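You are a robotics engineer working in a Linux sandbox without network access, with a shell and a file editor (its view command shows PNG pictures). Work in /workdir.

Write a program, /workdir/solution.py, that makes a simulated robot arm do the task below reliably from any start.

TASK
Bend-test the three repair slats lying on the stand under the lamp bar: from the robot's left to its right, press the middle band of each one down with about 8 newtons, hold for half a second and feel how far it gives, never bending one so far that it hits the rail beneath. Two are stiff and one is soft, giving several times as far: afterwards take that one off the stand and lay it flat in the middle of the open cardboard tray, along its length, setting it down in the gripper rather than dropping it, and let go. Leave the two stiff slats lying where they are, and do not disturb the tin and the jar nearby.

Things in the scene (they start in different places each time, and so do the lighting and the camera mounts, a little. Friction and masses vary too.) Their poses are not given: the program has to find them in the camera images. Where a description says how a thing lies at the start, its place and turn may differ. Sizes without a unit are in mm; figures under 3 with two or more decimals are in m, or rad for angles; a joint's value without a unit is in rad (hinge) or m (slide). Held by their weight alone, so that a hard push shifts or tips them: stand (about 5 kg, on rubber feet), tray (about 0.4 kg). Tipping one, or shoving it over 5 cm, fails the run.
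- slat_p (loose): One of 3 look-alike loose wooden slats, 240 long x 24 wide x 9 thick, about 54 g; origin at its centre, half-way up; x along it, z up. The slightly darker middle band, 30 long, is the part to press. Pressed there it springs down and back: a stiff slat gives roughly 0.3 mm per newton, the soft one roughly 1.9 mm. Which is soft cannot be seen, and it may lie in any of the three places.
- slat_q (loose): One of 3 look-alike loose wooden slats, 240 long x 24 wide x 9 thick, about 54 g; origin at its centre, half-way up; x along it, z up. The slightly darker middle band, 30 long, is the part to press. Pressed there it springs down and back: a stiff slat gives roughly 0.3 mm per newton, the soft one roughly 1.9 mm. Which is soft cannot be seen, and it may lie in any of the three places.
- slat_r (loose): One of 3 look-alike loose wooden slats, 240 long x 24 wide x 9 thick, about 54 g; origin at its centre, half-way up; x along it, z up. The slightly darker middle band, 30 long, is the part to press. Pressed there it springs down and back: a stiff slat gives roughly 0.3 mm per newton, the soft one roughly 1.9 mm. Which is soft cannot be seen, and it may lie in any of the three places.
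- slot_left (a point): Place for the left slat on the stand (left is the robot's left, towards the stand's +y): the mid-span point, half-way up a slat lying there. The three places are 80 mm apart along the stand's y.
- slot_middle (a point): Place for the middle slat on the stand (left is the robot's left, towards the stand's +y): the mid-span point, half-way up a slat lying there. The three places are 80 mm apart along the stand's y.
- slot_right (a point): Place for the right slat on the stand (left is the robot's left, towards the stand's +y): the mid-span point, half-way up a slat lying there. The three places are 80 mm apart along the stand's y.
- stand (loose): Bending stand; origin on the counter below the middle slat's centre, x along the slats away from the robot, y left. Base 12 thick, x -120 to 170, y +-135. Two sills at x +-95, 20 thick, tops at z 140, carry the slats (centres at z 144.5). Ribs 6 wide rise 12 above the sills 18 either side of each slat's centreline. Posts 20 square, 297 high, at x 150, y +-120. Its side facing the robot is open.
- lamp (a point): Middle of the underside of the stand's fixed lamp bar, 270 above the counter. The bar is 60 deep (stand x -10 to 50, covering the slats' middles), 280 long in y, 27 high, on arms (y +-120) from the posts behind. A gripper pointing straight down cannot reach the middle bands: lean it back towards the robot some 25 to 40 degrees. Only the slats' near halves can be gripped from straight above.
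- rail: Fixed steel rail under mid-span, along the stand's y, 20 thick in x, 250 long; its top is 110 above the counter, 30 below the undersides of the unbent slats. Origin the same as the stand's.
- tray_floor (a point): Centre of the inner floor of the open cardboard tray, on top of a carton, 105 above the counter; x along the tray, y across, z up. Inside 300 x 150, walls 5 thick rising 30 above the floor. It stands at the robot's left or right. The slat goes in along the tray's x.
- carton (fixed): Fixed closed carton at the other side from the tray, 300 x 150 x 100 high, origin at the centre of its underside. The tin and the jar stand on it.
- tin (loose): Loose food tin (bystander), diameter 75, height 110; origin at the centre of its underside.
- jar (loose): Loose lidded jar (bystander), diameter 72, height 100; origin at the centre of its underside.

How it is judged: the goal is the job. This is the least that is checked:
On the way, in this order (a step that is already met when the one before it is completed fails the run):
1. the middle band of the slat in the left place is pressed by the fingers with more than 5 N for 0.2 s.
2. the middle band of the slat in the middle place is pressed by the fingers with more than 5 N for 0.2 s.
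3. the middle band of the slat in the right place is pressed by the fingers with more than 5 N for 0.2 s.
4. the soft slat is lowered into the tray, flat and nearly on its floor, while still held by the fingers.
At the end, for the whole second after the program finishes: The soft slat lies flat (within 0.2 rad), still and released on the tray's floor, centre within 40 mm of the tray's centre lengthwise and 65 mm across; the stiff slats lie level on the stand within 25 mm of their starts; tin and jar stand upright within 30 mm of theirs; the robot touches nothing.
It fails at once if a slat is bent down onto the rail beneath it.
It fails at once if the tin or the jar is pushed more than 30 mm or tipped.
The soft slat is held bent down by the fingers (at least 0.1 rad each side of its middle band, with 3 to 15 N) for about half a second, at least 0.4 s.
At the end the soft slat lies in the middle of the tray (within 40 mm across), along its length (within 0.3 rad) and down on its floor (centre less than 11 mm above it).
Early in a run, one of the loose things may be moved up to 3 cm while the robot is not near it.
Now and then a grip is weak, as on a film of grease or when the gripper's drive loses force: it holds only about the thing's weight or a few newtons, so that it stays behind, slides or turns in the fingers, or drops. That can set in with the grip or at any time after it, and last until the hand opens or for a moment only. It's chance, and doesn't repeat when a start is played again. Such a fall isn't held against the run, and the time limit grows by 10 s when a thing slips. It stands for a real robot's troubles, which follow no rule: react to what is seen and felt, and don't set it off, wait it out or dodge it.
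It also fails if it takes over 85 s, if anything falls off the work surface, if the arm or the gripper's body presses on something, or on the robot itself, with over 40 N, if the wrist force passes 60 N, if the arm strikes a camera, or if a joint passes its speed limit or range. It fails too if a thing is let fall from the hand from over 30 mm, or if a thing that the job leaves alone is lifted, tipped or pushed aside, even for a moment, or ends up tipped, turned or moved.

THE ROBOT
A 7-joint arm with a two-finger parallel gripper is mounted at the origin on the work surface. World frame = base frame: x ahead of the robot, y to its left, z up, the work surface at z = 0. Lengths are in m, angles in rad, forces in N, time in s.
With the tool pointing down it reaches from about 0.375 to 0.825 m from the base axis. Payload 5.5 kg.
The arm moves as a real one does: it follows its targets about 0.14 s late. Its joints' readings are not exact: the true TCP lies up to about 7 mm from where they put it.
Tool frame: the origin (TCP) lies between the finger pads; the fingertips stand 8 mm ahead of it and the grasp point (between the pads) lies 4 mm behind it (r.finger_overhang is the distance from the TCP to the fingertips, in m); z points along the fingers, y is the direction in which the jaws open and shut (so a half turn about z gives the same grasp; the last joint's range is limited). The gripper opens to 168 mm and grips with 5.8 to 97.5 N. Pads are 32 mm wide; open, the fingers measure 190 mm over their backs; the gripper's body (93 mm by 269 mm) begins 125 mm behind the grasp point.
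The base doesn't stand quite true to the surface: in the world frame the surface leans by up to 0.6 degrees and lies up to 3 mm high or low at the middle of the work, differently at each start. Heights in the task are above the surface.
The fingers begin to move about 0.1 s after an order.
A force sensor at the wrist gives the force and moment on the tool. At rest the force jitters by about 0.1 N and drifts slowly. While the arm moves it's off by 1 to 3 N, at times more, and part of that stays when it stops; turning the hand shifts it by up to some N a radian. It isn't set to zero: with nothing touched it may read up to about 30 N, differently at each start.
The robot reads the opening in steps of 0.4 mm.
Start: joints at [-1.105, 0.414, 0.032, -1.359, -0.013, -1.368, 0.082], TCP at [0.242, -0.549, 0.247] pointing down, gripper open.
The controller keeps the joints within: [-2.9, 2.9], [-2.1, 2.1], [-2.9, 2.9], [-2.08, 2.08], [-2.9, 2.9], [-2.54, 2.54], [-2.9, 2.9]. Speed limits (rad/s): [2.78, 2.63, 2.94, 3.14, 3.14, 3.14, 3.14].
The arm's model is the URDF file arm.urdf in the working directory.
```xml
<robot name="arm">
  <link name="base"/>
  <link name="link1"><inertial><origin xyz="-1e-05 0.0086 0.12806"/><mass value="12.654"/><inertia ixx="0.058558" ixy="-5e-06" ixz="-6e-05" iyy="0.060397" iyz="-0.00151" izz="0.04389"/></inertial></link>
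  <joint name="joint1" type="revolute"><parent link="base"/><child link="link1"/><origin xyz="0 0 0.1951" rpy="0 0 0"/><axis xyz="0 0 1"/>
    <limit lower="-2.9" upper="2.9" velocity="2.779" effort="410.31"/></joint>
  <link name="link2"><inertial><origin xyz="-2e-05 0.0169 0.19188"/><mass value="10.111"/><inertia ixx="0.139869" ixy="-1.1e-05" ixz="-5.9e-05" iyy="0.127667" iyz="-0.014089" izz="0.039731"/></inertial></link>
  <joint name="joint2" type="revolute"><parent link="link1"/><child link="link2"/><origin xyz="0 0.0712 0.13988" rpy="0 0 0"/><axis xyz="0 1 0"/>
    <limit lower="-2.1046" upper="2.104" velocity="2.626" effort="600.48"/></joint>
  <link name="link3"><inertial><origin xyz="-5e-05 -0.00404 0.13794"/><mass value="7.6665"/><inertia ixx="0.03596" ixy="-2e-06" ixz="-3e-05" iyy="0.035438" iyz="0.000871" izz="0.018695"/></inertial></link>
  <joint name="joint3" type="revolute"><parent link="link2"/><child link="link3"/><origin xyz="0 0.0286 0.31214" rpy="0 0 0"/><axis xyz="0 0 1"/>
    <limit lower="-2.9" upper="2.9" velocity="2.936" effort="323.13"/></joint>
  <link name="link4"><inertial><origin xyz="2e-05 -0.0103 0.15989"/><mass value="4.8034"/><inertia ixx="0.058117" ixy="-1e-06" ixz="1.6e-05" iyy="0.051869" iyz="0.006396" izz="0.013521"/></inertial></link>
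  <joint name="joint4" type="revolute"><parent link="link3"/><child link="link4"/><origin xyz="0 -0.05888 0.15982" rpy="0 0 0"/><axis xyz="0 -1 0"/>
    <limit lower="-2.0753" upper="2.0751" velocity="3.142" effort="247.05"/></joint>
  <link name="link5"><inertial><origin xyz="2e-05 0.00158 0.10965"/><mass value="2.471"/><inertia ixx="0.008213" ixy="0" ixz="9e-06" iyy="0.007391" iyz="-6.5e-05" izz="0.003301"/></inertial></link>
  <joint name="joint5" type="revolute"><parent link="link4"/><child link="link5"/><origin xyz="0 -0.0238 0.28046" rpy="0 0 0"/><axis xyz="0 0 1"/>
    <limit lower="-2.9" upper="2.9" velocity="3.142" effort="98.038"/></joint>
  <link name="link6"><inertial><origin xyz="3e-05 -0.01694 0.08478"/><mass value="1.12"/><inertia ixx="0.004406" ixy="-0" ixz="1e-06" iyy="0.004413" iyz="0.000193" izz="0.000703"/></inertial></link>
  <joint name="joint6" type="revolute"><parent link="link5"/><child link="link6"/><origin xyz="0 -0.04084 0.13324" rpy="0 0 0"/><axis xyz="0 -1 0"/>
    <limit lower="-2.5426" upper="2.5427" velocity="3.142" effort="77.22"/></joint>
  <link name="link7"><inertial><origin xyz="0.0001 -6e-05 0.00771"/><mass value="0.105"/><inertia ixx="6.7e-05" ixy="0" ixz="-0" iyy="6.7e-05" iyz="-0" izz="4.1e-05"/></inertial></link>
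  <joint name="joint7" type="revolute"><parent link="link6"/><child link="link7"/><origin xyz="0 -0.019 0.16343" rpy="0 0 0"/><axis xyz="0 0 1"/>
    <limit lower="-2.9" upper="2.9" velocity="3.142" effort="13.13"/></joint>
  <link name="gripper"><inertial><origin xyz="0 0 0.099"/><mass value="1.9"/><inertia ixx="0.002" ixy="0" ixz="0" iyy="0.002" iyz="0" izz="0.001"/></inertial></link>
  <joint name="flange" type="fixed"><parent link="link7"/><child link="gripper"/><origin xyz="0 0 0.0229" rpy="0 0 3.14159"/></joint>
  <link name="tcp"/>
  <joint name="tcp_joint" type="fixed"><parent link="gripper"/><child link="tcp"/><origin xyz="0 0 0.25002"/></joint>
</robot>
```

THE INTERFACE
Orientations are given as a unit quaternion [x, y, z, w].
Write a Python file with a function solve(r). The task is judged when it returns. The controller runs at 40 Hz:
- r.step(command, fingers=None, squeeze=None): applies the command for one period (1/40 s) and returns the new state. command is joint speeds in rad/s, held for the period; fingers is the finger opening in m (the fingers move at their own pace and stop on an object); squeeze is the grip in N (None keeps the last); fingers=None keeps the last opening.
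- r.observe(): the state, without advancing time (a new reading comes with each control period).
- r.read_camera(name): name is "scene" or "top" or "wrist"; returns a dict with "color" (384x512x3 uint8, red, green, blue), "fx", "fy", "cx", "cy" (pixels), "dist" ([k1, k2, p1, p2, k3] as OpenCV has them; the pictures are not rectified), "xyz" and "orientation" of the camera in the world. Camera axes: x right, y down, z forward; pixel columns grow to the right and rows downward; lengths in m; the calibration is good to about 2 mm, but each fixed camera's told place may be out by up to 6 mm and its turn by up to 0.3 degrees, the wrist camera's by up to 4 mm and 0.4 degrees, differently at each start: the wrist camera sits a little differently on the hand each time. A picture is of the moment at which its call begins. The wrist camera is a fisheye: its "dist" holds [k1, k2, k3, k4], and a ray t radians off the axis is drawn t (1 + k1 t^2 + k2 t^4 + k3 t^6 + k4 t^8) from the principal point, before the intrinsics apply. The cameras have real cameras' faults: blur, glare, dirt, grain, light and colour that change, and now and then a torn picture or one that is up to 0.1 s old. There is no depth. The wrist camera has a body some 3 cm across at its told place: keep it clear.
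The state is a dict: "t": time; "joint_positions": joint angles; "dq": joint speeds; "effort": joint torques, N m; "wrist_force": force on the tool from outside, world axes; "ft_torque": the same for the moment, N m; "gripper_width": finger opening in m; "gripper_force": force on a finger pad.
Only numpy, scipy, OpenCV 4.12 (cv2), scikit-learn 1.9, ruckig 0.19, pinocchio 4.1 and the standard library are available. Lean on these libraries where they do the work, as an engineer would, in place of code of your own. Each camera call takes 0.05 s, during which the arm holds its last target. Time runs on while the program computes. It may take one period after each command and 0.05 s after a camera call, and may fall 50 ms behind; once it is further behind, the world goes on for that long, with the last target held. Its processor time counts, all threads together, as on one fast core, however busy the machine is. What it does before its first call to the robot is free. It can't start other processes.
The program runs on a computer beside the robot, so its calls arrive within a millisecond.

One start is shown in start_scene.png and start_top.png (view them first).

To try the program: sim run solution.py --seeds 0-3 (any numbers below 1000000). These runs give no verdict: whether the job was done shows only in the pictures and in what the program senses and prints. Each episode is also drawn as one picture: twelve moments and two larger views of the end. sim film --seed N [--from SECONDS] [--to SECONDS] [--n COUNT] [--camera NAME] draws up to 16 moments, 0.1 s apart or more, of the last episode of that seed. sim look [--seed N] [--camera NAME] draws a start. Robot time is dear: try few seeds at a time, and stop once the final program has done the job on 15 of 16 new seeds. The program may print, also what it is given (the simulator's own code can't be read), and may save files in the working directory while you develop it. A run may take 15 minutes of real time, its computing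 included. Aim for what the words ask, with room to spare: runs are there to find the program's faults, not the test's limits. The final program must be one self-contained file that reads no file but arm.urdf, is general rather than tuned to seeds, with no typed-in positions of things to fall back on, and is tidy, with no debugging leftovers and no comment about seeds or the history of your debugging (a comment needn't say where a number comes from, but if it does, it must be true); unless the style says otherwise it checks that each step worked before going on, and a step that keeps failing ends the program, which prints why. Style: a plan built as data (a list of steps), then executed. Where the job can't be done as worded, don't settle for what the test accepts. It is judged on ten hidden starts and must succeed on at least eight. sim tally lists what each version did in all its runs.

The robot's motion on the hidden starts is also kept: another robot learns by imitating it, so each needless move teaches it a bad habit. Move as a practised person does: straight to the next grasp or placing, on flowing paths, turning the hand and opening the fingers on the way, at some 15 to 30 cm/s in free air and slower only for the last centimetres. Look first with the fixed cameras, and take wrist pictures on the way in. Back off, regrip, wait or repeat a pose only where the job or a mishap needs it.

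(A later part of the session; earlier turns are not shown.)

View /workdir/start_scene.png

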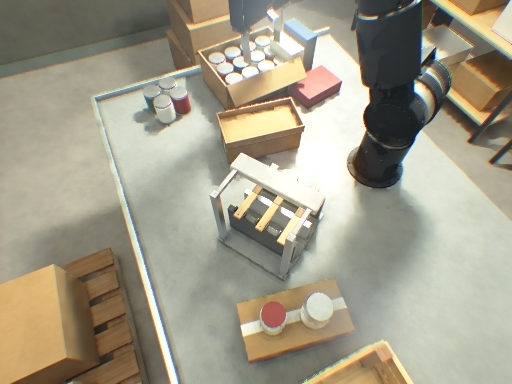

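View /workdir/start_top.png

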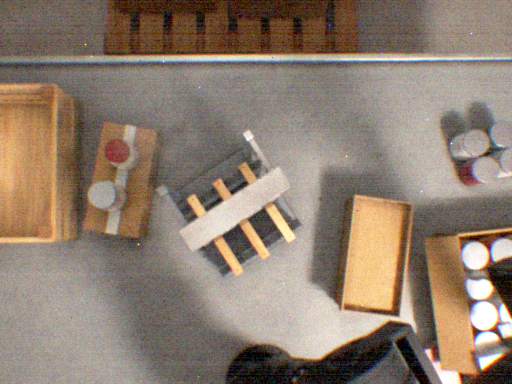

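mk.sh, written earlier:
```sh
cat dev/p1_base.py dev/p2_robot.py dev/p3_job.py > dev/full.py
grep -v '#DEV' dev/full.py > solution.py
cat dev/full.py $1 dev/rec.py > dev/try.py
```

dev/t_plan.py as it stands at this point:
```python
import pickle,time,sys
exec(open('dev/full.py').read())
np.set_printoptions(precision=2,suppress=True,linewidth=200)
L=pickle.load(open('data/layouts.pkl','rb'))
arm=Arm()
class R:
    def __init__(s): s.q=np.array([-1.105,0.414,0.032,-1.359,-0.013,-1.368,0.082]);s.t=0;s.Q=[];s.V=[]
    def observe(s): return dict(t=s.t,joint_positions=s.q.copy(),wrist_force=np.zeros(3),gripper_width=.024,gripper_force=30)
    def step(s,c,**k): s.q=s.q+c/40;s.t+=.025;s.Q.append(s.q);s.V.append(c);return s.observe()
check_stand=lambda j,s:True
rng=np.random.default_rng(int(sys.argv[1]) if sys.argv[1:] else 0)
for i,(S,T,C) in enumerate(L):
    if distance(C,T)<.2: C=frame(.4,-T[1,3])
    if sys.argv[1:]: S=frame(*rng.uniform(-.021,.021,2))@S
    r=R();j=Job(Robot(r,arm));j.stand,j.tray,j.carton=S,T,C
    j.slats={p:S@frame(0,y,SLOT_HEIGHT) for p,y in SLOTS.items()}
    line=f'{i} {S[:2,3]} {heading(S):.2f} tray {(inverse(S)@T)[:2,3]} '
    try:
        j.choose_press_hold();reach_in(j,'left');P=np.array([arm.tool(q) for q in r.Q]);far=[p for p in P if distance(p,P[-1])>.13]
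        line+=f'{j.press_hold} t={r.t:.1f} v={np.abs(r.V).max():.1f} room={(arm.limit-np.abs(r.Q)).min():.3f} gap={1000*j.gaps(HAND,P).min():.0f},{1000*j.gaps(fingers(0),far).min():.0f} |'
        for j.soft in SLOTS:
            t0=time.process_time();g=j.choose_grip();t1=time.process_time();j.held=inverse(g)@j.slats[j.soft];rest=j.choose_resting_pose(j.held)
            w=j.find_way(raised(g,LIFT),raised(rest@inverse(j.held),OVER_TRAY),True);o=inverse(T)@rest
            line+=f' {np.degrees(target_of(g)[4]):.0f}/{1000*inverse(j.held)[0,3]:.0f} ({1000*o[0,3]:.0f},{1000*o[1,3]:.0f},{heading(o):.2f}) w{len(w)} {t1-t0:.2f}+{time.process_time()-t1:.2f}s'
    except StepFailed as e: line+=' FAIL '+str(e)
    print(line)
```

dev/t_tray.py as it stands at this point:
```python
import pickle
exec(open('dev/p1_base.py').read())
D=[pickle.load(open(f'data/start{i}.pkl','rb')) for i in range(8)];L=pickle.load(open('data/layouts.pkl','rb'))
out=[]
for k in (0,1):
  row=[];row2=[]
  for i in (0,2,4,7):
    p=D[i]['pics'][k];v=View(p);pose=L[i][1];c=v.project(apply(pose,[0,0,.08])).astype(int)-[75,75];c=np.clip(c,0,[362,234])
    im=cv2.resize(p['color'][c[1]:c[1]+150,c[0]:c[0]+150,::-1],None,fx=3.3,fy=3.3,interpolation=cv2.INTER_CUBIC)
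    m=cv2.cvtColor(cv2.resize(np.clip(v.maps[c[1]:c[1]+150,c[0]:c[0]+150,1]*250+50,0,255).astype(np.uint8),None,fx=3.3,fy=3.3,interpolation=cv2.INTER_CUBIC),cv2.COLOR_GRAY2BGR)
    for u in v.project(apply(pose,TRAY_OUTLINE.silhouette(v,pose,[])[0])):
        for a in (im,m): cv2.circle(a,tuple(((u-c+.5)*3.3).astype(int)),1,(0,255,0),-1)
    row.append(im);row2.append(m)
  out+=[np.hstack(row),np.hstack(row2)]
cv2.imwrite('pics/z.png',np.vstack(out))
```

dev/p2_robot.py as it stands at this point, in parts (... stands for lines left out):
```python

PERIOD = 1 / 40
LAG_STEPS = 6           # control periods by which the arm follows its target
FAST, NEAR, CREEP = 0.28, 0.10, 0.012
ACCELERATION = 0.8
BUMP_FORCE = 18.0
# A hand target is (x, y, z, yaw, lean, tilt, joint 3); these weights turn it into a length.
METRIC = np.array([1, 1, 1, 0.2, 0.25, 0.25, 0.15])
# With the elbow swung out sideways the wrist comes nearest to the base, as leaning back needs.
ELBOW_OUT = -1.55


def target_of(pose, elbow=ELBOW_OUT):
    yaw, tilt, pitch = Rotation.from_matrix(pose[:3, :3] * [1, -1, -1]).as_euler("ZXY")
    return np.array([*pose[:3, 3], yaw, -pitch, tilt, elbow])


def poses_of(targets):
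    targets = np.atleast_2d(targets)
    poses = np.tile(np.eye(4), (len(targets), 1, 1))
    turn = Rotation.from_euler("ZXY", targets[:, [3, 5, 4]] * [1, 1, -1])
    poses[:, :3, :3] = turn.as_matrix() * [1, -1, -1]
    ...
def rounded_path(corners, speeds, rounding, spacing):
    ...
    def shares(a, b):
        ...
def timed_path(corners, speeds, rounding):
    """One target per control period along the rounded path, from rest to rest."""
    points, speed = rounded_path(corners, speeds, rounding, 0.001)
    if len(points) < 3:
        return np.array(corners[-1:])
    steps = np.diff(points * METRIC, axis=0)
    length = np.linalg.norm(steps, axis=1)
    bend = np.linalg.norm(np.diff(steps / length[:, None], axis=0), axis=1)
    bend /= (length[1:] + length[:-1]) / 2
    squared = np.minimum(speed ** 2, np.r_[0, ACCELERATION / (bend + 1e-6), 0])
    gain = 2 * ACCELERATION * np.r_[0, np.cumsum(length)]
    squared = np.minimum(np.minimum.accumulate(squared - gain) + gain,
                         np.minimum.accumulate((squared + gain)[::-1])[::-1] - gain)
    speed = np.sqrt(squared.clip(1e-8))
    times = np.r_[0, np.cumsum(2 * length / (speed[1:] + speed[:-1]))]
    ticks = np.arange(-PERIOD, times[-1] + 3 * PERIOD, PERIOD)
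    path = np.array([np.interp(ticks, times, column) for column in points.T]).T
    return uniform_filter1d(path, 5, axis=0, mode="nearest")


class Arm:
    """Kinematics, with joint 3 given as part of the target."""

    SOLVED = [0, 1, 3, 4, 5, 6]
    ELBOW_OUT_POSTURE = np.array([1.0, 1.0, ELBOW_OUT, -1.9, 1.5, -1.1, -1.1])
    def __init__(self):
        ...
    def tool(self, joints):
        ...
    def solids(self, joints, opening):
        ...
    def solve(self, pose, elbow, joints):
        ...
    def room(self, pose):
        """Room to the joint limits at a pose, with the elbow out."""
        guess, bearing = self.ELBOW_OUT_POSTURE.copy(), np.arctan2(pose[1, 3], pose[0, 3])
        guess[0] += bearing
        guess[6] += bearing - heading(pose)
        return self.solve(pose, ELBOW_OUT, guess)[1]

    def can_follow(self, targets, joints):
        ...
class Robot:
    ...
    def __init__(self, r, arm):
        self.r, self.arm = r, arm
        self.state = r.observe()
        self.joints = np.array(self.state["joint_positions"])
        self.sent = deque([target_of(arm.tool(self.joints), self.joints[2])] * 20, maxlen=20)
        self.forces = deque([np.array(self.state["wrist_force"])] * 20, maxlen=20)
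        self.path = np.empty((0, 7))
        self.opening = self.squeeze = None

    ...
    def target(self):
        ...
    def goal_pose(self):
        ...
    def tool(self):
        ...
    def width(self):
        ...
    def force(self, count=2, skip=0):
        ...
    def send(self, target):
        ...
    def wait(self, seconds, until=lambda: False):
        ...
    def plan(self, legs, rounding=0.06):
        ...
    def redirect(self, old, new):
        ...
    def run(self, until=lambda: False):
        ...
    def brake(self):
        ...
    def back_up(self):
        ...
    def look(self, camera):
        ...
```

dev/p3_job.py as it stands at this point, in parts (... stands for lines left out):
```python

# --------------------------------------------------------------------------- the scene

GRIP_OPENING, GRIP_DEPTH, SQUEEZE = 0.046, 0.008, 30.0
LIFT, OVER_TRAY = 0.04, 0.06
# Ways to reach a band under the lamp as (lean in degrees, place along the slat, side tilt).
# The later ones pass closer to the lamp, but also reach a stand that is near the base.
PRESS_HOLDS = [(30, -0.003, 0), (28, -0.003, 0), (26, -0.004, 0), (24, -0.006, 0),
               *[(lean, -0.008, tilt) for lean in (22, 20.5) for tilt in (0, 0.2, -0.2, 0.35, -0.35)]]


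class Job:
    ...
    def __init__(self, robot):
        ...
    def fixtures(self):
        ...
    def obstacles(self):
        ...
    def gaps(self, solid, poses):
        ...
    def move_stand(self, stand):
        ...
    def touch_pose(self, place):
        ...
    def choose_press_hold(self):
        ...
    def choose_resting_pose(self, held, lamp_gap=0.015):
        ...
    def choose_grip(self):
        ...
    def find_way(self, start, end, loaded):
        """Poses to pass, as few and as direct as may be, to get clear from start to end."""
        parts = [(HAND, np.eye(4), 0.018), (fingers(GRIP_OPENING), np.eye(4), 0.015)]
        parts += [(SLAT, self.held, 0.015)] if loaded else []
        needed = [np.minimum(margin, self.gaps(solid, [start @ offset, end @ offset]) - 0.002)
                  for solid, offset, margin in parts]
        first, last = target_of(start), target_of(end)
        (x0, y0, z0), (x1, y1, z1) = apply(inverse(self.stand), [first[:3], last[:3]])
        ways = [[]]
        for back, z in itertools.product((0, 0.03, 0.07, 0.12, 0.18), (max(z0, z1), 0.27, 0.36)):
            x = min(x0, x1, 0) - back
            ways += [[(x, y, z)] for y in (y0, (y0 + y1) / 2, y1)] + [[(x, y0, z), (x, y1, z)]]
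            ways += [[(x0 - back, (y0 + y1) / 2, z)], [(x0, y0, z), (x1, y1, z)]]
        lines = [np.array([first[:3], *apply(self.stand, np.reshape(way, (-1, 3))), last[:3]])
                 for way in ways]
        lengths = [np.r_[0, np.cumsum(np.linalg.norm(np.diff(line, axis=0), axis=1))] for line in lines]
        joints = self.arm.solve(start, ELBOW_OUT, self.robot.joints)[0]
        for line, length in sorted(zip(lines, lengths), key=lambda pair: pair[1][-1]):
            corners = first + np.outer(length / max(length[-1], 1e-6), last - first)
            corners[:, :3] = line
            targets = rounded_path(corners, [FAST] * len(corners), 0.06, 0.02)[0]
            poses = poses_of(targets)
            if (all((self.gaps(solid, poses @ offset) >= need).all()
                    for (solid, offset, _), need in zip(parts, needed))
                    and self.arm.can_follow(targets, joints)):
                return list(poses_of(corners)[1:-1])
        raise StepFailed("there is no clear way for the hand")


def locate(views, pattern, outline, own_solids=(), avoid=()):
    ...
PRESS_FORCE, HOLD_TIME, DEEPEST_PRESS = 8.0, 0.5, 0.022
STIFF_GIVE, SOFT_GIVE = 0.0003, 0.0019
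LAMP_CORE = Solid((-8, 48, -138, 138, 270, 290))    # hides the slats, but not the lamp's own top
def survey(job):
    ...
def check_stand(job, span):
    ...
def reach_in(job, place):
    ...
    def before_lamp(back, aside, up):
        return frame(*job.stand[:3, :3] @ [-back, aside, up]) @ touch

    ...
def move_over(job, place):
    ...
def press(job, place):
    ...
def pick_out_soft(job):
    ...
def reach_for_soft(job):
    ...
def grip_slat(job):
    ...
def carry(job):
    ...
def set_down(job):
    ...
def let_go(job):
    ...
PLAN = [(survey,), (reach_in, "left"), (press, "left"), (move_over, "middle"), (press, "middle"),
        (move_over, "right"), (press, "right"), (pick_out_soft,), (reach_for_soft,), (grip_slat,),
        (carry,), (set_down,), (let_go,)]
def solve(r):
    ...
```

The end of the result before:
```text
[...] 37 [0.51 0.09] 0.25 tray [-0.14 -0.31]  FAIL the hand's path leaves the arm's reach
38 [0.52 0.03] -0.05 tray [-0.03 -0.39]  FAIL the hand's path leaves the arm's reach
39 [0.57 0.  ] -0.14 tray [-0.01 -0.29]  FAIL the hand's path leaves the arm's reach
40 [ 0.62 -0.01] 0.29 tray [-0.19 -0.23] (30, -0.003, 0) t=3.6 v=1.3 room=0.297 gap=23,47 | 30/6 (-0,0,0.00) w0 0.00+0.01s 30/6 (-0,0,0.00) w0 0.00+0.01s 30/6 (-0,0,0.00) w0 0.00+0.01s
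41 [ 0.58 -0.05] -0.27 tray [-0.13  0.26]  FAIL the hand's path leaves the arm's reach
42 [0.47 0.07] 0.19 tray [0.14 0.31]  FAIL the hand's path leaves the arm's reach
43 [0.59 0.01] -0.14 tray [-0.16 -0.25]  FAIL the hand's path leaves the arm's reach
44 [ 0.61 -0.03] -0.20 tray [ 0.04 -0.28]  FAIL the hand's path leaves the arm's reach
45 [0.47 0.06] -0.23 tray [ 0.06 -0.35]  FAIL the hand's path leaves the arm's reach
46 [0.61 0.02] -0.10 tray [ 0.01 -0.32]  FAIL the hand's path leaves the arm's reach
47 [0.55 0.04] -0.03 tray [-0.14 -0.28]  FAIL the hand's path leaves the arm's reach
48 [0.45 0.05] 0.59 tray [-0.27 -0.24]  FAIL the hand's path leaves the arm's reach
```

```bash
cd /workdir; cat > dev/t_tr.py <<'E'
import pickle,time,sys
exec(open('dev/full.py').read())
np.set_printoptions(precision=2,suppress=True,linewidth=200)
L=pickle.load(open('data/layouts.pkl','rb'))
arm=Arm();q0=np.array([-1.105,0.414,0.032,-1.359,-0.013,-1.368,0.082])
for i in (0,48):
    S=L[i][0];touch=S@hand_pose(np.radians(30 if i==0 else 22),[0,.08,.149])
    b=lambda back,aside,up: target_of(frame(*S[:3,:3]@[-back,aside,up])@touch)
    P=rounded_path(np.array([target_of(arm.tool(q0),q0[2]),b(.13,-.2,.15),b(.09,-.02,.11),b(0,0,.02)]),[1,1,1],.15,.04)[0];q=q0
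    for p in P:
        q,room=arm.solve(poses_of(p)[0],p[6],q);print(p,q,round(room,2))
E
python3 dev/t_tr.py
```

```text
[ 0.24 -0.55  0.25 -1.16  0.    0.    0.03] [-1.1   0.41  0.03 -1.36 -0.01 -1.37  0.08] 0.72
[ 0.25 -0.52  0.25 -1.1   0.03  0.   -0.07] [-0.99  0.36 -0.07 -1.43  0.02 -1.31  0.04] 0.64
[ 0.26 -0.49  0.26 -1.04  0.07  0.   -0.17] [-0.87  0.31 -0.17 -1.5   0.05 -1.27  0.  ] 0.57
[ 0.27 -0.46  0.26 -0.99  0.1   0.   -0.26] [-0.74  0.27 -0.26 -1.56  0.07 -1.22 -0.03] 0.51
[ 0.29 -0.43  0.26 -0.93  0.13  0.   -0.36] [-0.6   0.22 -0.36 -1.62  0.09 -1.18 -0.04] 0.45
[ 0.3  -0.4   0.27 -0.88  0.16  0.   -0.46] [-0.44  0.18 -0.46 -1.67  0.09 -1.14 -0.04] 0.4
[ 0.31 -0.38  0.27 -0.82  0.2   0.   -0.56] [-0.26  0.13 -0.56 -1.72  0.08 -1.11 -0.02] 0.35
[ 0.32 -0.35  0.28 -0.76  0.23  0.   -0.66] [-0.07  0.08 -0.66 -1.77  0.05 -1.08  0.02] 0.3
[ 0.33 -0.32  0.28 -0.71  0.26  0.   -0.76] [ 0.16  0.02 -0.76 -1.82 -0.02 -1.05  0.11] 0.26
[ 0.34 -0.29  0.28 -0.65  0.29  0.   -0.86] [ 0.44 -0.08 -0.86 -1.87 -0.14 -1.03  0.28] 0.2
[ 0.35 -0.26  0.29 -0.6   0.33  0.   -0.96] [ 0.96 -0.38 -0.96 -1.96 -0.55 -1.16  0.76] -inf
[ 0.36 -0.23  0.29 -0.54  0.36  0.   -1.05] [ 0.95 -0.18 -1.05 -2.02 -0.56 -0.78  0.86] -inf
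[ 0.37 -0.2   0.3  -0.48  0.39  0.   -1.15] [ 1.31 -0.49 -1.15 -2.14 -1.35 -0.9   1.6 ] -inf
[ 0.38 -0.17  0.3  -0.43  0.42  0.   -1.25] [ 1.17 -0.11 -1.25 -2.19 -1.21 -0.36  1.64] -inf
[ 0.39 -0.14  0.3  -0.38  0.46  0.   -1.34] [ 1.32 -0.26 -1.34 -1.86 -4.7   0.67  4.81] -inf
[ 0.4  -0.11  0.31 -0.33  0.48  0.   -1.42] [ 0.96  0.07 -1.42 -1.87 -4.39  0.24  4.56] -inf
[ 0.42 -0.08  0.31 -0.3   0.5   0.   -1.48] [ 0.79  0.5  -1.48 -2.06 -6.16  0.09  6.5 ] -inf
[ 0.43 -0.05  0.3  -0.28  0.51  0.   -1.52] [ 1.62  0.33 -1.52 -2.08 -6.05 -0.12  6.57] -inf
[ 0.45 -0.02  0.3  -0.26  0.52  0.   -1.54] [ 2.07  0.22 -1.54 -1.83 -5.16 -0.12  5.75] -inf
[ 0.46  0.01  0.29 -0.26  0.52  0.   -1.55] [ 1.55  0.15 -1.55 -1.77 -3.58  0.08  3.97] -inf
[ 0.48  0.04  0.28 -0.26  0.52  0.   -1.55] [ 1.96  0.02 -1.55 -1.88 -3.53  0.87  4.  ] -inf
[ 0.5   0.06  0.27 -0.26  0.52  0.   -1.55] [ 2.33 -0.27 -1.55 -1.82 -3.93  1.14  4.42] -1.52
[ 0.53  0.07  0.25 -0.26  0.52  0.   -1.55] [ 2.48 -0.42 -1.55 -1.79 -4.1   1.26  4.56] -1.66
[ 0.55  0.08  0.22 -0.26  0.52  0.   -1.55] [ 2.56 -0.55 -1.55 -1.77 -4.23  1.33  4.62] -1.72
[ 0.57  0.07  0.2  -0.26  0.52  0.   -1.55] [ 2.6  -0.63 -1.55 -1.76 -4.31  1.37  4.65] -1.75
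[ 0.59  0.07  0.18 -0.26  0.52  0.   -1.55] [ 2.63 -0.71 -1.55 -1.74 -4.38  1.4   4.66] -1.76
[ 0.24 -0.55  0.25 -1.16  0.    0.    0.03] [-1.1   0.41  0.03 -1.36 -0.01 -1.37  0.08] 0.72
[ 0.25 -0.52  0.25 -1.05  0.02  0.   -0.06] [-1.    0.37 -0.06 -1.42  0.02 -1.33 -0.01] 0.66
[ 0.26 -0.5   0.25 -0.95  0.05  0.   -0.15] [-0.89  0.34 -0.15 -1.46  0.06 -1.3  -0.1 ] 0.61
[ 0.27 -0.47  0.26 -0.85  0.07  0.   -0.25] [-0.78  0.31 -0.25 -1.51  0.09 -1.27 -0.19] 0.57
[ 0.29 -0.45  0.26 -0.74  0.09  0.   -0.34] [-0.66  0.28 -0.34 -1.55  0.12 -1.24 -0.28] 0.53
[ 0.3  -0.42  0.27 -0.64  0.11  0.   -0.43] [-0.54  0.25 -0.43 -1.58  0.15 -1.22 -0.36] 0.49
[ 0.31 -0.39  0.27 -0.54  0.14  0.   -0.53] [-0.41  0.23 -0.53 -1.61  0.18 -1.21 -0.44] 0.46
[ 0.32 -0.37  0.27 -0.43  0.16  0.   -0.62] [-0.28  0.21 -0.62 -1.63  0.21 -1.19 -0.51] 0.44
[ 0.33 -0.34  0.28 -0.33  0.18  0.   -0.71] [-0.15  0.2  -0.71 -1.66  0.24 -1.18 -0.58] 0.42
[ 0.34 -0.32  0.28 -0.23  0.2   0.   -0.81] [-0.01  0.19 -0.81 -1.67  0.27 -1.18 -0.65] 0.4
[ 0.35 -0.29  0.29 -0.12  0.23  0.   -0.9 ] [ 0.13  0.18 -0.9  -1.68  0.3  -1.17 -0.72] 0.39
[ 0.36 -0.26  0.29 -0.02  0.25  0.   -0.99] [ 0.26  0.18 -0.99 -1.69  0.34 -1.17 -0.79] 0.38
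[ 0.37 -0.24  0.29  0.08  0.27  0.   -1.09] [ 0.38  0.19 -1.09 -1.69  0.39 -1.18 -0.88] 0.38
[ 0.38 -0.21  0.3   0.18  0.29  0.   -1.18] [ 0.49  0.22 -1.18 -1.69  0.46 -1.2  -0.98] 0.38
[ 0.39 -0.19  0.3   0.29  0.32  0.   -1.27] [ 0.55  0.29 -1.27 -1.68  0.57 -1.24 -1.13] 0.4
[ 0.4  -0.16  0.3   0.38  0.34  0.   -1.36] [ 0.59  0.37 -1.36 -1.67  0.69 -1.29 -1.28] 0.4
[ 0.4  -0.13  0.3   0.46  0.35  0.   -1.43] [ 0.64  0.42 -1.43 -1.68  0.77 -1.33 -1.37] 0.4
[ 0.4  -0.1   0.3   0.51  0.37  0.   -1.48] [ 0.72  0.44 -1.48 -1.7   0.81 -1.34 -1.41] 0.37
[ 0.4  -0.07  0.3   0.56  0.38  0.   -1.52] [ 0.89  0.4  -1.52 -1.74  0.78 -1.29 -1.34] 0.33
[ 0.39 -0.04  0.3   0.58  0.38  0.   -1.54] [ 1.02  0.38 -1.54 -1.79  0.78 -1.22 -1.31] -inf
[ 0.38 -0.01  0.29  0.59  0.38  0.   -1.55] [ 1.13  0.43 -1.55 -1.83  0.89 -1.18 -1.3 ] -inf
[ 0.37  0.02  0.28  0.59  0.38  0.   -1.55] [ 1.22  0.45 -1.55 -1.87  0.98 -1.11 -1.3 ] -inf
[ 0.37  0.05  0.26  0.59  0.38  0.   -1.55] [ 1.3   0.49 -1.55 -1.9   1.04 -1.06 -1.3 ] -inf
[ 0.38  0.08  0.24  0.59  0.38  0.   -1.55] [ 1.32  0.55 -1.55 -1.93  1.08 -1.04 -1.3 ] -inf
[ 0.39  0.1   0.22  0.59  0.38  0.   -1.55] [ 1.7   0.36 -1.55 -2.01  0.71 -0.85 -0.79] -inf
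[ 0.41  0.11  0.2   0.59  0.38  0.   -1.55] [ 2.01  0.15 -1.55 -2.08  0.3  -0.69 -0.3 ] -0.01
[ 0.42  0.13  0.18  0.59  0.38  0.   -1.55] [ 2.18  0.01 -1.55 -2.14 -0.01 -0.62  0.05] -0.06
```

```bash
cd /workdir; cat > dev/t_q3.py <<'E'
exec(open('dev/full.py').read())
np.set_printoptions(precision=2,suppress=True,linewidth=200)
arm=Arm()
for name,pose in [('near',frame(.44)@hand_pose(.39,[-.008,0,.14])),('nearL',frame(.44,0,0,.5)@hand_pose(.39,[-.008,.08,.14])),('nearR',frame(.44,0,0,-.5)@hand_pose(.39,[-.008,-.08,.14])),('lift',frame(.44)@hand_pose(.39,[-.02,0,.18])),('mid',frame(.52)@hand_pose(.52,[0,0,.14])),('far',frame(.7)@hand_pose(.52,[0,0,.14])),('high',frame(.44)@hand_pose(.15,[-.11,0,.3])),('floor',hand_pose(0,[.4,0,0])),('floorfar',hand_pose(0,[.7,.2,0])),('trayL',hand_pose(.5,[.58,.4,.1])),('trayR',hand_pose(.5,[.35,-.28,.1]))]:
    print(name)
    for q3 in (-1.3,-1.55,-1.7,-1.85,-2.0,-2.2):
        g=Arm.ELBOW_OUT_POSTURE.copy();b=np.arctan2(pose[1,3],pose[0,3]);g[0]+=b;g[6]+=b-heading(pose)
        q,room=arm.solve(pose,q3,g);J=pin.computeFrameJacobian(arm.model,arm.data,q,arm.tcp,pin.LOCAL_WORLD_ALIGNED)[:,Arm.SOLVED]
        arm.tool(q);print('  ',q,round(room,3),'rad/m',round(np.linalg.norm(np.linalg.inv(J)[:,:3],2),1),arm.data.oMi[4].translation)
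E
python3 dev/t_q3.py
```

```text
near
   [ 1.25  0.49 -1.3  -2.07  0.78 -0.65 -0.49] 0.004 rad/m 22.2 [-0.03  0.19  0.78]
   [ 1.1   0.89 -1.55 -2.03  1.28 -1.02 -0.96] 0.046 rad/m 10.7 [0.06 0.34 0.68]
   [ 0.98  1.12 -1.7  -2.03  1.46 -1.3  -1.12] 0.047 rad/m 8.2 [0.13 0.39 0.59]
   [ 0.84  1.33 -1.85 -2.04  1.6  -1.58 -1.23] 0.037 rad/m 6.8 [0.21 0.41 0.5 ]
   [ 0.69  1.51 -2.   -2.05  1.71 -1.84 -1.3 ] 0.021 rad/m 6.0 [0.28 0.39 0.42]
   [ 0.48  1.69 -2.2  -2.09  1.82 -2.15 -1.37] -0.01 rad/m 5.8 [0.36 0.34 0.33]
nearL
   [ 1.37  0.34 -1.3  -2.11  0.76 -0.69 -0.9 ] -0.034 rad/m 41.4 [-0.06  0.12  0.8 ]
   [ 1.15  0.81 -1.55 -2.06  1.29 -1.14 -1.44] 0.011 rad/m 12.8 [0.03 0.32 0.7 ]
   [ 1.    1.07 -1.7  -2.06  1.47 -1.45 -1.61] 0.011 rad/m 9.2 [0.12 0.38 0.61]
   [ 0.84  1.31 -1.85 -2.07  1.59 -1.75 -1.74] 0.001 rad/m 7.5 [0.21 0.41 0.51]
   [ 0.67  1.49 -2.   -2.09  1.68 -2.03 -1.83] -0.017 rad/m 6.7 [0.29 0.39 0.42]
   [ 0.44  1.68 -2.2  -2.12  1.76 -2.36 -1.94] -0.049 rad/m 7.4 [0.37 0.32 0.33]
nearR
   [ 1.43  0.41 -1.3  -2.18  0.27 -0.55  0.5 ] -0.106 rad/m 51.3 [-0.06  0.15  0.79]
   [ 1.18  0.88 -1.55 -2.08  1.09 -0.87 -0.36] -0.008 rad/m 13.3 [0.03 0.34 0.68]
   [ 1.04  1.12 -1.7  -2.07  1.33 -1.13 -0.6 ] 0.002 rad/m 9.3 [0.11 0.4  0.59]
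   [ 0.88  1.33 -1.85 -2.08  1.49 -1.4  -0.76] -0.005 rad/m 7.4 [0.19 0.42 0.5 ]
   [ 0.72  1.51 -2.   -2.1   1.61 -1.66 -0.87] -0.02 rad/m 6.5 [0.27 0.4  0.42]
   [ 0.49  1.69 -2.2  -2.13  1.71 -1.98 -0.98] -0.05 rad/m 6.0 [0.35 0.34 0.33]
lift
   [ 1.62  0.16 -1.3  -2.14  0.02 -0.53  0.32] -inf rad/m 856.1 [-0.08  0.02  0.81]
   [ 1.29  0.68 -1.55 -2.01  1.   -0.9  -0.69] 0.064 rad/m 18.3 [-0.02  0.27  0.74]
   [ 1.11  0.95 -1.7  -2.    1.28 -1.19 -0.97] 0.079 rad/m 10.5 [0.06 0.36 0.66]
   [ 0.93  1.18 -1.85 -2.    1.46 -1.48 -1.14] 0.075 rad/m 7.8 [0.15 0.4  0.57]
   [ 0.76  1.37 -2.   -2.01  1.58 -1.76 -1.26] 0.061 rad/m 6.5 [0.24 0.4  0.48]
   [ 0.52  1.57 -2.2  -2.04  1.7  -2.09 -1.38] 0.033 rad/m 6.0 [0.34 0.35 0.38]
mid
   [ 1.04  0.69 -1.3  -1.99  1.22 -0.7  -0.9 ] 0.088 rad/m 11.3 [0.06 0.26 0.74]
   [ 0.97  1.02 -1.55 -1.98  1.54 -1.07 -1.11] 0.1 rad/m 7.7 [0.13 0.36 0.63]
   [ 0.89  1.23 -1.7  -1.98  1.68 -1.33 -1.17] 0.094 rad/m 6.5 [0.18 0.4  0.55]
   [ 0.78  1.42 -1.85 -1.99  1.81 -1.58 -1.21] 0.081 rad/m 5.7 [0.24 0.41 0.46]
   [ 0.66  1.59 -2.   -2.01  1.92 -1.82 -1.21] 0.062 rad/m 5.2 [0.3  0.39 0.38]
   [ 0.48  1.76 -2.2  -2.05  2.06 -2.1  -1.19] 0.029 rad/m 4.9 [0.36 0.34 0.29]
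far
   [ 0.72  1.03 -1.3  -1.55  1.4  -0.97 -0.86] 0.522 rad/m 4.4 [0.23 0.31 0.63]
   [ 0.7   1.25 -1.55 -1.55  1.66 -1.22 -0.92] 0.526 rad/m 3.9 [0.27 0.35 0.54]
   [ 0.66  1.38 -1.7  -1.56  1.8  -1.38 -0.93] 0.519 rad/m 3.8 [0.29 0.36 0.48]
   [ 0.61  1.51 -1.85 -1.57  1.93 -1.54 -0.93] 0.506 rad/m 3.7 [0.32 0.36 0.42]
   [ 0.54  1.62 -2.   -1.59  2.07 -1.7  -0.9 ] 0.479 rad/m 3.7 [0.34 0.35 0.36]
   [ 0.43  1.76 -2.2  -1.62  2.24 -1.89 -0.85] 0.346 rad/m 3.7 [0.37 0.32 0.29]
high
   [ 1.62  0.03 -1.3  -1.84 -0.07 -1.09  0.34] -inf rad/m 108.7 [-0.08 -0.04  0.81]
   [ 1.22  0.58 -1.55 -1.74  0.66 -1.26 -0.48] -inf rad/m 14.9 [-0.02  0.23  0.76]
   [ 1.56  0.48 -1.7  -1.77  0.51 -1.31 -0.22] 0.307 rad/m 161.7 [-0.11  0.17  0.78]
   [ 1.13  0.85 -1.85 -1.73  0.91 -1.56 -0.74] 0.344 rad/m 10.4 [0.03 0.34 0.69]
   [ 0.9   1.05 -2.   -1.73  1.1  -1.77 -1.01] 0.344 rad/m 6.9 [0.14 0.38 0.62]
   [ 0.62  1.25 -2.2  -1.75  1.25 -2.05 -1.29] 0.327 rad/m 5.5 [0.28 0.36 0.53]
floor
   [ 0.8   1.19 -1.3  -1.83  1.26 -1.23 -0.93] 0.243 rad/m 4.8 [0.23 0.36 0.56]
   [ 0.76  1.47 -1.55 -1.83  1.48 -1.53 -1.06] 0.25 rad/m 4.3 [0.27 0.39 0.44]
   [ 0.71  1.64 -1.7  -1.83  1.6  -1.71 -1.11] 0.244 rad/m 4.1 [0.29 0.39 0.36]
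   [ 0.64  1.78 -1.85 -1.84  1.71 -1.89 -1.15] 0.233 rad/m 4.0 [0.31 0.37 0.29]
   [ 0.55  1.91 -2.   -1.86  1.81 -2.06 -1.18] 0.196 rad/m 4.1 [0.33 0.35 0.23]
   [ 0.41  2.04 -2.2  -1.89  1.93 -2.27 -1.19] 0.06 rad/m 4.7 [0.35 0.3  0.16]
floorfar
   [ 0.63  1.42 -1.3  -0.84  1.28 -1.47 -0.18] 0.684 rad/m 5.0 [0.32 0.34 0.46]
   [ 0.61  1.53 -1.55 -0.84  1.52 -1.59 -0.22] 0.578 rad/m 4.9 [0.33 0.35 0.41]
   [ 0.59  1.59 -1.7  -0.84  1.67 -1.66 -0.24] 0.517 rad/m 4.9 [0.33 0.35 0.39]
   [ 0.57  1.65 -1.85 -0.85  1.81 -1.73 -0.25] 0.459 rad/m 5.0 [0.34 0.35 0.36]
   [ 0.54  1.7  -2.   -0.87  1.96 -1.8  -0.26] 0.404 rad/m 5.0 [0.34 0.35 0.33]
   [ 0.49  1.77 -2.2  -0.9   2.15 -1.91 -0.25] 0.337 rad/m 5.0 [0.35 0.34 0.29]
trayL
   [ 1.45  1.21 -1.3  -1.45  1.1  -0.87  0.13] 0.63 rad/m 4.1 [-0.03  0.43  0.56]
   [ 1.43  1.4  -1.55 -1.43  1.4  -1.07 -0.  ] 0.645 rad/m 4.0 [-0.03  0.46  0.47]
   [ 1.39  1.52 -1.7  -1.43  1.56 -1.21 -0.05] 0.589 rad/m 3.9 [-0.02  0.48  0.42]
   [ 1.34  1.62 -1.85 -1.44  1.7  -1.34 -0.08] 0.481 rad/m 3.8 [-0.01  0.49  0.37]
   [ 1.28  1.72 -2.   -1.46  1.83 -1.48 -0.09] 0.382 rad/m 3.8 [0.02 0.49 0.32]
   [ 1.19  1.84 -2.2  -1.49  2.   -1.65 -0.08] 0.267 rad/m 3.8 [0.05 0.48 0.26]
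trayR
   [-0.11  0.82 -1.3  -2.01  1.42 -1.27 -2.04] 0.067 rad/m 7.6 [0.31 0.05 0.7 ]
   [-0.16  1.16 -1.55 -2.01  1.63 -1.66 -2.15] 0.069 rad/m 6.5 [0.42 0.03 0.58]
   [-0.24  1.37 -1.7  -2.01  1.74 -1.91 -2.19] 0.061 rad/m 5.9 [ 0.46 -0.    0.49]
   [-0.34  1.56 -1.85 -2.03  1.84 -2.15 -2.22] 0.047 rad/m 5.6 [ 0.48 -0.05  0.4 ]
   [-0.45  1.71 -2.   -2.05  1.94 -2.38 -2.22] 0.027 rad/m 6.2 [ 0.48 -0.1   0.32]
   [-0.62  1.87 -2.2  -2.08  2.08 -2.64 -2.19] -0.098 rad/m 8.3 [ 0.46 -0.16  0.24]
```

```bash
cd /workdir; python3 - <<'E'
s=open('dev/p2_robot.py').read()
s=s.replace('''# With the elbow swung out sideways the wrist comes nearest to the base, as leaning back needs.
ELBOW_OUT = -1.55


def target_of(pose, elbow=ELBOW_OUT):
    yaw, tilt, pitch = Rotation.from_matrix(pose[:3, :3] * [1, -1, -1]).as_euler("ZXY")
    return np.array([*pose[:3, 3], yaw, -pitch, tilt, elbow])
''','''

def elbow_out(pose):
    """Joint 3 for a tool pose.

    Only with the elbow swung out sideways does the wrist come near enough to the base for the
    hand to lean back. The swing goes with the hand's height, which keeps the elbow high.
    """
    return np.interp(pose[2, 3], (0.0, 0.15, 0.3), (-1.25, -1.62, -1.87))


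def target_of(pose):
    yaw, tilt, pitch = Rotation.from_matrix(pose[:3, :3] * [1, -1, -1]).as_euler("ZXY")
    return np.array([*pose[:3, 3], yaw, -pitch, tilt, elbow_out(pose)])
''')
s=s.replace("[1.0, 1.0, ELBOW_OUT, -1.9, 1.5, -1.1, -1.1]","[0.9, 1.1, -1.6, -1.9, 1.5, -1.2, -1.1]")
s=s.replace("self.solve(pose, ELBOW_OUT, guess)","self.solve(pose, elbow_out(pose), guess)")
s=s.replace("""        self.sent = deque([target_of(arm.tool(self.joints), self.joints[2])] * 20, maxlen=20)
""","""        start = np.r_[target_of(arm.tool(self.joints))[:6], self.joints[2]]
        self.sent = deque([start] * 20, maxlen=20)
""")
s=s.replace("0.25, 0.25, 0.15])","0.25, 0.25, 0.12])")
open('dev/p2_robot.py','w').write(s)
s=open('dev/p3_job.py').read()
s=s.replace("self.arm.solve(start, ELBOW_OUT,","self.arm.solve(start, elbow_out(start),")
s=s.replace("""        return frame(*job.stand[:3, :3] @ [-back, aside, up]) @ touch
""","""        # The hand leans less while it is further back, so that the wrist stays off the base.
        return frame(*job.stand[:3, :3] @ [-back, aside, up]) @ touch @ frame(pitch=-back / WRIST_TO_TOOL)
""")
s=s.replace("LIFT, OVER_TRAY = 0.04, 0.06","LIFT, OVER_TRAY = 0.04, 0.06\nWRIST_TO_TOOL = 0.436")
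open('dev/p3_job.py','w').write(s)
E
sh dev/mk.sh; OMP_NUM_THREADS=1 python3 dev/t_plan.py 1
```

```text
0 [0.56 0.02] -0.26 tray [-0.27  0.3 ] (30, -0.003, 0) t=3.6 v=1.6 room=0.315 gap=23,47 | 30/6 (0,0,0.00) w0 0.00+0.01s 30/6 (0,0,0.00) w0 0.00+0.01s 30/6 (0,0,0.00) w0 0.00+0.01s
1 [0.6  0.15] 0.32 tray [-0.12  0.28] (30, -0.003, 0) t=3.9 v=1.2 room=0.325 gap=23,47 | 30/6 (0,0,0.00) w0 0.00+0.01s 30/6 (0,0,0.00) w0 0.00+0.01s 30/6 (0,0,0.00) w0 0.00+0.01s
2 [0.55 0.07] 0.13 tray [-0.09 -0.34] (30, -0.003, 0) t=3.7 v=1.4 room=0.196 gap=23,48 | 30/6 (0,0,0.00) w0 0.00+0.01s 30/6 (0,0,0.00) w0 0.00+0.01s 30/6 (0,0,0.00) w0 0.00+0.01s
3 [0.5  0.04] 0.30 tray [-0.02  0.33] (28, -0.003, 0) t=3.6 v=1.3 room=0.093 gap=18,46 | 28/6 (0,0,0.00) w0 0.00+0.01s 28/6 (0,0,0.00) w0 0.00+0.01s 28/6 (0,0,0.00) w0 0.00+0.01s
4 [0.54 0.02] 0.18 tray [-0.08  0.28] (30, -0.003, 0) t=3.6 v=1.3 room=0.146 gap=23,46 | 30/6 (0,-0,-0.00) w0 0.00+0.01s 30/6 (0,-0,-0.00) w0 0.00+0.01s 30/6 (0,-0,-0.00) w0 0.00+0.01s
5 [0.66 0.01] 0.15 tray [-0.32 -0.3 ] (30, -0.003, 0) t=3.7 v=1.2 room=0.408 gap=23,48 | 30/6 (0,0,0.00) w0 0.00+0.01s 30/6 (0,0,0.00) w0 0.00+0.01s 30/6 (0,0,0.00) w0 0.00+0.01s
6 [ 0.55 -0.05] 0.19 tray [-0.15 -0.26] (30, -0.003, 0) t=3.4 v=1.3 room=0.142 gap=23,48 | 30/6 (0,0,0.00) w0 0.00+0.01s 30/6 (0,0,0.00) w0 0.00+0.01s 30/6 (0,0,0.00) w0 0.00+0.01s
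7 [ 0.5  -0.03] 0.13 tray [-0.07  0.35] (28, -0.003, 0) t=3.4 v=1.3 room=0.084 gap=18,47 | 28/6 (0,0,-0.00) w0 0.00+0.01s 28/6 (0,0,-0.00) w0 0.00+0.01s 28/6 (0,0,-0.00) w0 0.00+0.01s
8 [0.67 0.02] -0.08 tray [-0.15 -0.38] (30, -0.003, 0) t=3.7 v=1.2 room=0.512 gap=23,47 | 30/6 (0,0,-0.00) w0 0.00+0.01s 30/6 (0,0,-0.00) w0 0.00+0.01s 30/6 (0,0,-0.00) w0 0.00+0.01s
9 [ 0.64 -0.03] 0.19 tray [-0.08  0.43] (30, -0.003, 0) t=3.6 v=1.2 room=0.344 gap=23,34 | 30/6 (0,0,0.00) w0 0.00+0.01s 30/6 (0,0,0.00) w0 0.00+0.01s 30/6 (0,0,0.00) w0 0.00+0.01s
10 [0.62 0.01] -0.27 tray [-0.28  0.29] (30, -0.003, 0) t=3.6 v=1.4 room=0.441 gap=23,47 | 30/6 (-0,0,0.00) w0 0.00+0.01s 30/6 (-0,0,0.00) w0 0.00+0.01s 30/6 (-0,0,0.00) w0 0.00+0.01s
11 [0.65 0.03] 0.12 tray [-0.12 -0.28] (30, -0.003, 0) t=3.7 v=1.2 room=0.408 gap=23,49 | 30/6 (0,0,-0.00) w0 0.00+0.01s 30/6 (0,0,-0.00) w0 0.00+0.01s 30/6 (0,0,-0.00) w0 0.00+0.01s
12 [ 0.67 -0.09] -0.25 tray [-0.24 -0.31] (30, -0.003, 0) t=3.5 v=1.3 room=0.516 gap=23,48 | 30/6 (0,0,-0.00) w0 0.00+0.01s 30/6 (0,0,-0.00) w0 0.00+0.01s 30/6 (0,0,-0.00) w0 0.00+0.01s
13 [ 0.58 -0.01] 0.20 tray [-0.06 -0.28] (30, -0.003, 0) t=3.5 v=1.2 room=0.212 gap=23,47 | 30/6 (0,0,0.00) w0 0.00+0.01s 30/6 (0,0,0.00) w0 0.00+0.01s 30/6 (0,0,0.00) w0 0.00+0.01s
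14 [ 0.6  -0.03] -0.43 tray [-0.07 -0.37] (30, -0.003, 0) t=3.5 v=1.5 room=0.444 gap=23,49 | 30/6 (0,0,0.00) w0 0.00+0.01s 30/6 (0,0,0.00) w0 0.00+0.01s 30/6 (0,0,0.00) w0 0.00+0.01s
15 [ 0.6  -0.01] 0.03 tray [-0.12 -0.27] (30, -0.003, 0) t=3.5 v=1.3 room=0.281 gap=23,48 | 30/6 (0,0,0.00) w0 0.00+0.01s 30/6 (0,0,0.00) w0 0.00+0.01s 30/6 (0,0,0.00) w0 0.00+0.01s
16 [ 0.66 -0.04] -0.62 tray [-0.02 -0.36] (30, -0.003, 0) t=3.6 v=1.5 room=0.502 gap=23,47 | 30/6 (0,0,0.00) w0 0.00+0.01s 30/6 (0,0,0.00) w0 0.00+0.01s 30/6 (0,0,0.00) w0 0.00+0.01s
17 [ 0.56 -0.03] 0.00 tray [-0.23 -0.26] (30, -0.003, 0) t=3.4 v=1.3 room=0.194 gap=23,48 | 30/6 (0,-24,0.00) w0 0.01+0.02s 30/6 (0,-24,0.00) w0 0.01+0.02s 30/6 (0,-24,0.00) w0 0.01+0.02s
18 [0.48 0.01] -0.21 tray [ 0.06 -0.26]  FAIL the hand's path leaves the arm's reach
19 [ 0.56 -0.1 ] -0.58 tray [-0.27  0.44] (30, -0.003, 0) t=3.3 v=1.6 room=0.394 gap=23,47 | 30/6 (0,0,-0.00) w0 0.00+0.01s 30/6 (0,0,-0.00) w0 0.00+0.01s 30/6 (0,0,-0.00) w0 0.00+0.01s
20 [ 0.5  -0.05] 0.04 tray [-0.15 -0.26] (28, -0.003, 0) t=3.3 v=1.3 room=0.094 gap=18,47 | 28/6 (0,0,0.00) w0 0.00+0.01s 28/6 (0,0,0.00) w0 0.00+0.01s 28/6 (0,0,0.00) w0 0.00+0.01s
21 [0.58 0.03] -0.34 tray [-0.17  0.29] (30, -0.003, 0) t=3.6 v=1.6 room=0.397 gap=23,37 | 30/6 (-0,0,0.00) w0 0.00+0.01s 30/6 (-0,0,0.00) w0 0.00+0.01s 30/6 (-0,0,0.00) w0 0.00+0.01s
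22 [ 0.66 -0.07] -0.29 tray [-0.2  -0.29] (30, -0.003, 0) t=3.5 v=1.3 room=0.517 gap=23,48 | 30/6 (0,-0,-0.00) w0 0.00+0.01s 30/6 (0,-0,-0.00) w0 0.00+0.01s 30/6 (0,-0,-0.00) w0 0.00+0.01s
23 [ 0.68 -0.14] -0.04 tray [-0.3  -0.19] (30, -0.003, 0) t=3.4 v=1.3 room=0.499 gap=23,50 | 30/6 (0,0,-0.00) w0 0.00+0.01s 30/6 (0,0,-0.00) w0 0.00+0.01s 30/6 (0,0,-0.00) w0 0.00+0.01s
24 [ 0.56 -0.07] -0.34 tray [-0.34  0.36] (30, -0.003, 0) t=3.3 v=1.5 room=0.286 gap=23,44 | 30/6 (0,-0,-0.00) w0 0.00+0.01s 30/6 (0,-0,-0.00) w0 0.00+0.01s 30/6 (0,-0,-0.00) w0 0.00+0.01s
25 [0.61 0.08] -0.11 tray [ 0.05 -0.47] (30, -0.003, 0) t=3.8 v=1.4 room=0.422 gap=23,49 | 30/6 (0,0,0.00) w1 0.00+0.01s 30/6 (0,0,0.00) w1 0.00+0.01s 30/6 (0,0,0.00) w1 0.00+0.01s
26 [0.5  0.15] 0.23 tray [-0.04 -0.42]  FAIL the hand's path leaves the arm's reach
27 [0.45 0.01] -0.17 tray [-0.03 -0.35]  FAIL the hand's path leaves the arm's reach
28 [0.52 0.05] 0.52 tray [0.08 0.36] (30, -0.003, 0) t=3.7 v=1.2 room=0.075 gap=23,49 | 30/6 (0,-0,0.00) w1 0.00+0.01s 30/6 (0,-0,0.00) w2 0.00+0.05s 30/6 (0,-0,0.00) w1 0.00+0.02s
29 [ 0.55 -0.08] -0.08 tray [-0.17 -0.28] (30, -0.003, 0) t=3.3 v=1.3 room=0.185 gap=23,49 | 30/6 (0,0,0.00) w0 0.00+0.01s 30/6 (0,0,0.00) w0 0.00+0.01s 30/6 (0,0,0.00) w0 0.00+0.01s
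30 [0.62 0.03] 0.25 tray [-0.15  0.3 ] (30, -0.003, 0) t=3.7 v=1.2 room=0.307 gap=23,49 | 30/6 (0,0,-0.00) w0 0.00+0.01s 30/6 (0,0,-0.00) w0 0.00+0.01s 30/6 (0,0,-0.00) w0 0.00+0.01s
31 [0.6  0.04] 0.20 tray [-0.22 -0.23] (30, -0.003, 0) t=3.7 v=1.2 room=0.283 gap=23,48 | 30/6 (0,0,0.08) w0 0.01+0.01s 30/6 (0,0,0.08) w0 0.01+0.01s 30/6 (0,0,0.08) w0 0.01+0.01s
32 [ 0.66 -0.11] -0.02 tray [-0.11 -0.23] (30, -0.003, 0) t=3.4 v=1.2 room=0.430 gap=23,48 | 30/6 (0,0,0.00) w0 0.00+0.01s 30/6 (0,0,0.00) w0 0.00+0.01s 30/6 (0,0,0.00) w0 0.00+0.01s
33 [ 0.45 -0.07] 0.32 tray [-0.19 -0.23] (22, -0.008, 0) t=3.3 v=1.4 room=0.076 gap=9,52 | 22/-4 (0,0,0.00) w0 0.01+0.01s 28/6 (0,0,0.00) w0 0.01+0.01s 28/6 (0,0,0.00) w0 0.01+0.01s
34 [ 0.56 -0.04] -0.43 tray [-0.17  0.41] (30, -0.003, 0) t=3.4 v=1.7 room=0.350 gap=23,45 | 30/6 (0,-0,-0.00) w0 0.00+0.01s 30/6 (0,-0,-0.00) w0 0.00+0.01s 30/6 (0,-0,-0.00) w0 0.00+0.01s
35 [0.46 0.1 ] 0.19 tray [0.07 0.26] (26, -0.004, 0) t=3.7 v=1.9 room=0.097 gap=15,49 | 28/6 (0,24,0.00) w1 0.00+0.02s 26/-5 (0,24,0.00) w1 0.01+0.03s 28/6 (0,24,0.00) w1 0.00+0.03s
36 [ 0.71 -0.  ] -0.06 tray [-0.38  0.28] (30, -0.003, 0) t=3.7 v=1.2 room=0.575 gap=23,47 | 30/6 (-0,0,0.00) w0 0.00+0.01s 30/6 (-0,0,0.00) w0 0.00+0.01s 30/6 (-0,0,0.00) w0 0.00+0.01s
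37 [0.52 0.07] 0.25 tray [-0.14 -0.29] (30, -0.003, 0) t=3.7 v=1.3 room=0.106 gap=23,46 | 30/6 (0,0,-0.00) w0 0.00+0.01s 30/6 (0,0,-0.00) w0 0.00+0.01s 30/6 (0,0,-0.00) w0 0.00+0.01s
38 [0.53 0.05] -0.05 tray [-0.03 -0.41] (30, -0.003, 0) t=3.6 v=1.7 room=0.187 gap=23,49 | 30/6 (0,0,0.00) w0 0.00+0.01s 30/6 (0,0,0.00) w0 0.00+0.01s 30/6 (0,0,0.00) w0 0.00+0.01s
39 [0.58 0.02] -0.14 tray [-0.02 -0.3 ] (30, -0.003, 0) t=3.6 v=1.4 room=0.320 gap=23,48 | 30/6 (-0,0,-0.00) w0 0.00+0.01s 30/6 (-0,0,-0.00) w0 0.00+0.01s 30/6 (-0,0,-0.00) w0 0.00+0.01s
40 [ 0.63 -0.02] 0.29 tray [-0.19 -0.22] (30, -0.003, 0) t=3.6 v=1.1 room=0.324 gap=23,47 | 30/6 (-0,0,0.00) w0 0.00+0.01s 30/6 (-0,0,0.00) w0 0.00+0.01s 30/6 (-0,0,0.00) w0 0.00+0.01s
41 [ 0.59 -0.06] -0.27 tray [-0.15  0.27] (30, -0.003, 0) t=3.4 v=1.4 room=0.335 gap=23,47 | 30/6 (-0,0,-0.00) w0 0.00+0.01s 30/6 (-0,0,-0.00) w0 0.00+0.01s 30/6 (-0,0,-0.00) w0 0.00+0.01s
42 [0.49 0.05] 0.19 tray [0.13 0.33] (28, -0.003, 0) t=3.6 v=1.4 room=0.074 gap=18,48 | 28/6 (0,0,-0.00) w1 0.00+0.03s 28/6 (0,0,-0.00) w1 0.00+0.04s 28/6 (0,0,-0.00) w1 0.00+0.04s
43 [ 0.6  -0.01] -0.14 tray [-0.18 -0.24] (30, -0.003, 0) t=3.5 v=1.4 room=0.352 gap=23,47 | 30/6 (10,-24,0.08) w0 0.04+0.04s 30/6 (10,-24,0.08) w0 0.04+0.04s 30/6 (10,-24,0.08) w0 0.04+0.04s
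44 [ 0.6  -0.04] -0.20 tray [ 0.04 -0.28] (30, -0.003, 0) t=3.5 v=1.4 room=0.358 gap=23,48 | 30/6 (0,-12,0.00) w1 0.00+0.03s 30/6 (0,-12,0.00) w1 0.00+0.03s 30/6 (0,-12,0.00) w1 0.00+0.02s
45 [0.48 0.05] -0.23 tray [ 0.04 -0.34]  FAIL the hand's path leaves the arm's reach
46 [ 0.61 -0.  ] -0.10 tray [ 0.02 -0.3 ] (30, -0.003, 0) t=3.6 v=1.3 room=0.342 gap=23,49 | 30/6 (0,0,0.00) w1 0.00+0.03s 30/6 (0,0,0.00) w1 0.00+0.02s 30/6 (0,0,0.00) w1 0.00+0.02s
47 [0.54 0.04] -0.03 tray [-0.13 -0.28] (30, -0.003, 0) t=3.6 v=1.5 room=0.207 gap=23,47 | 30/6 (0,0,0.00) w0 0.00+0.01s 30/6 (0,0,0.00) w0 0.00+0.01s 30/6 (0,0,0.00) w0 0.00+0.01s
48 [0.44 0.06] 0.59 tray [-0.26 -0.26] (22, -0.008, 0.2) t=3.7 v=1.2 room=0.114 gap=9,52 | 18/-21 (0,-0,0.00) w0 0.02+0.01s 28/6 (0,-0,0.00) w0 0.01+0.01s 28/6 (0,-0,0.00) w0 0.01+0.01s
```

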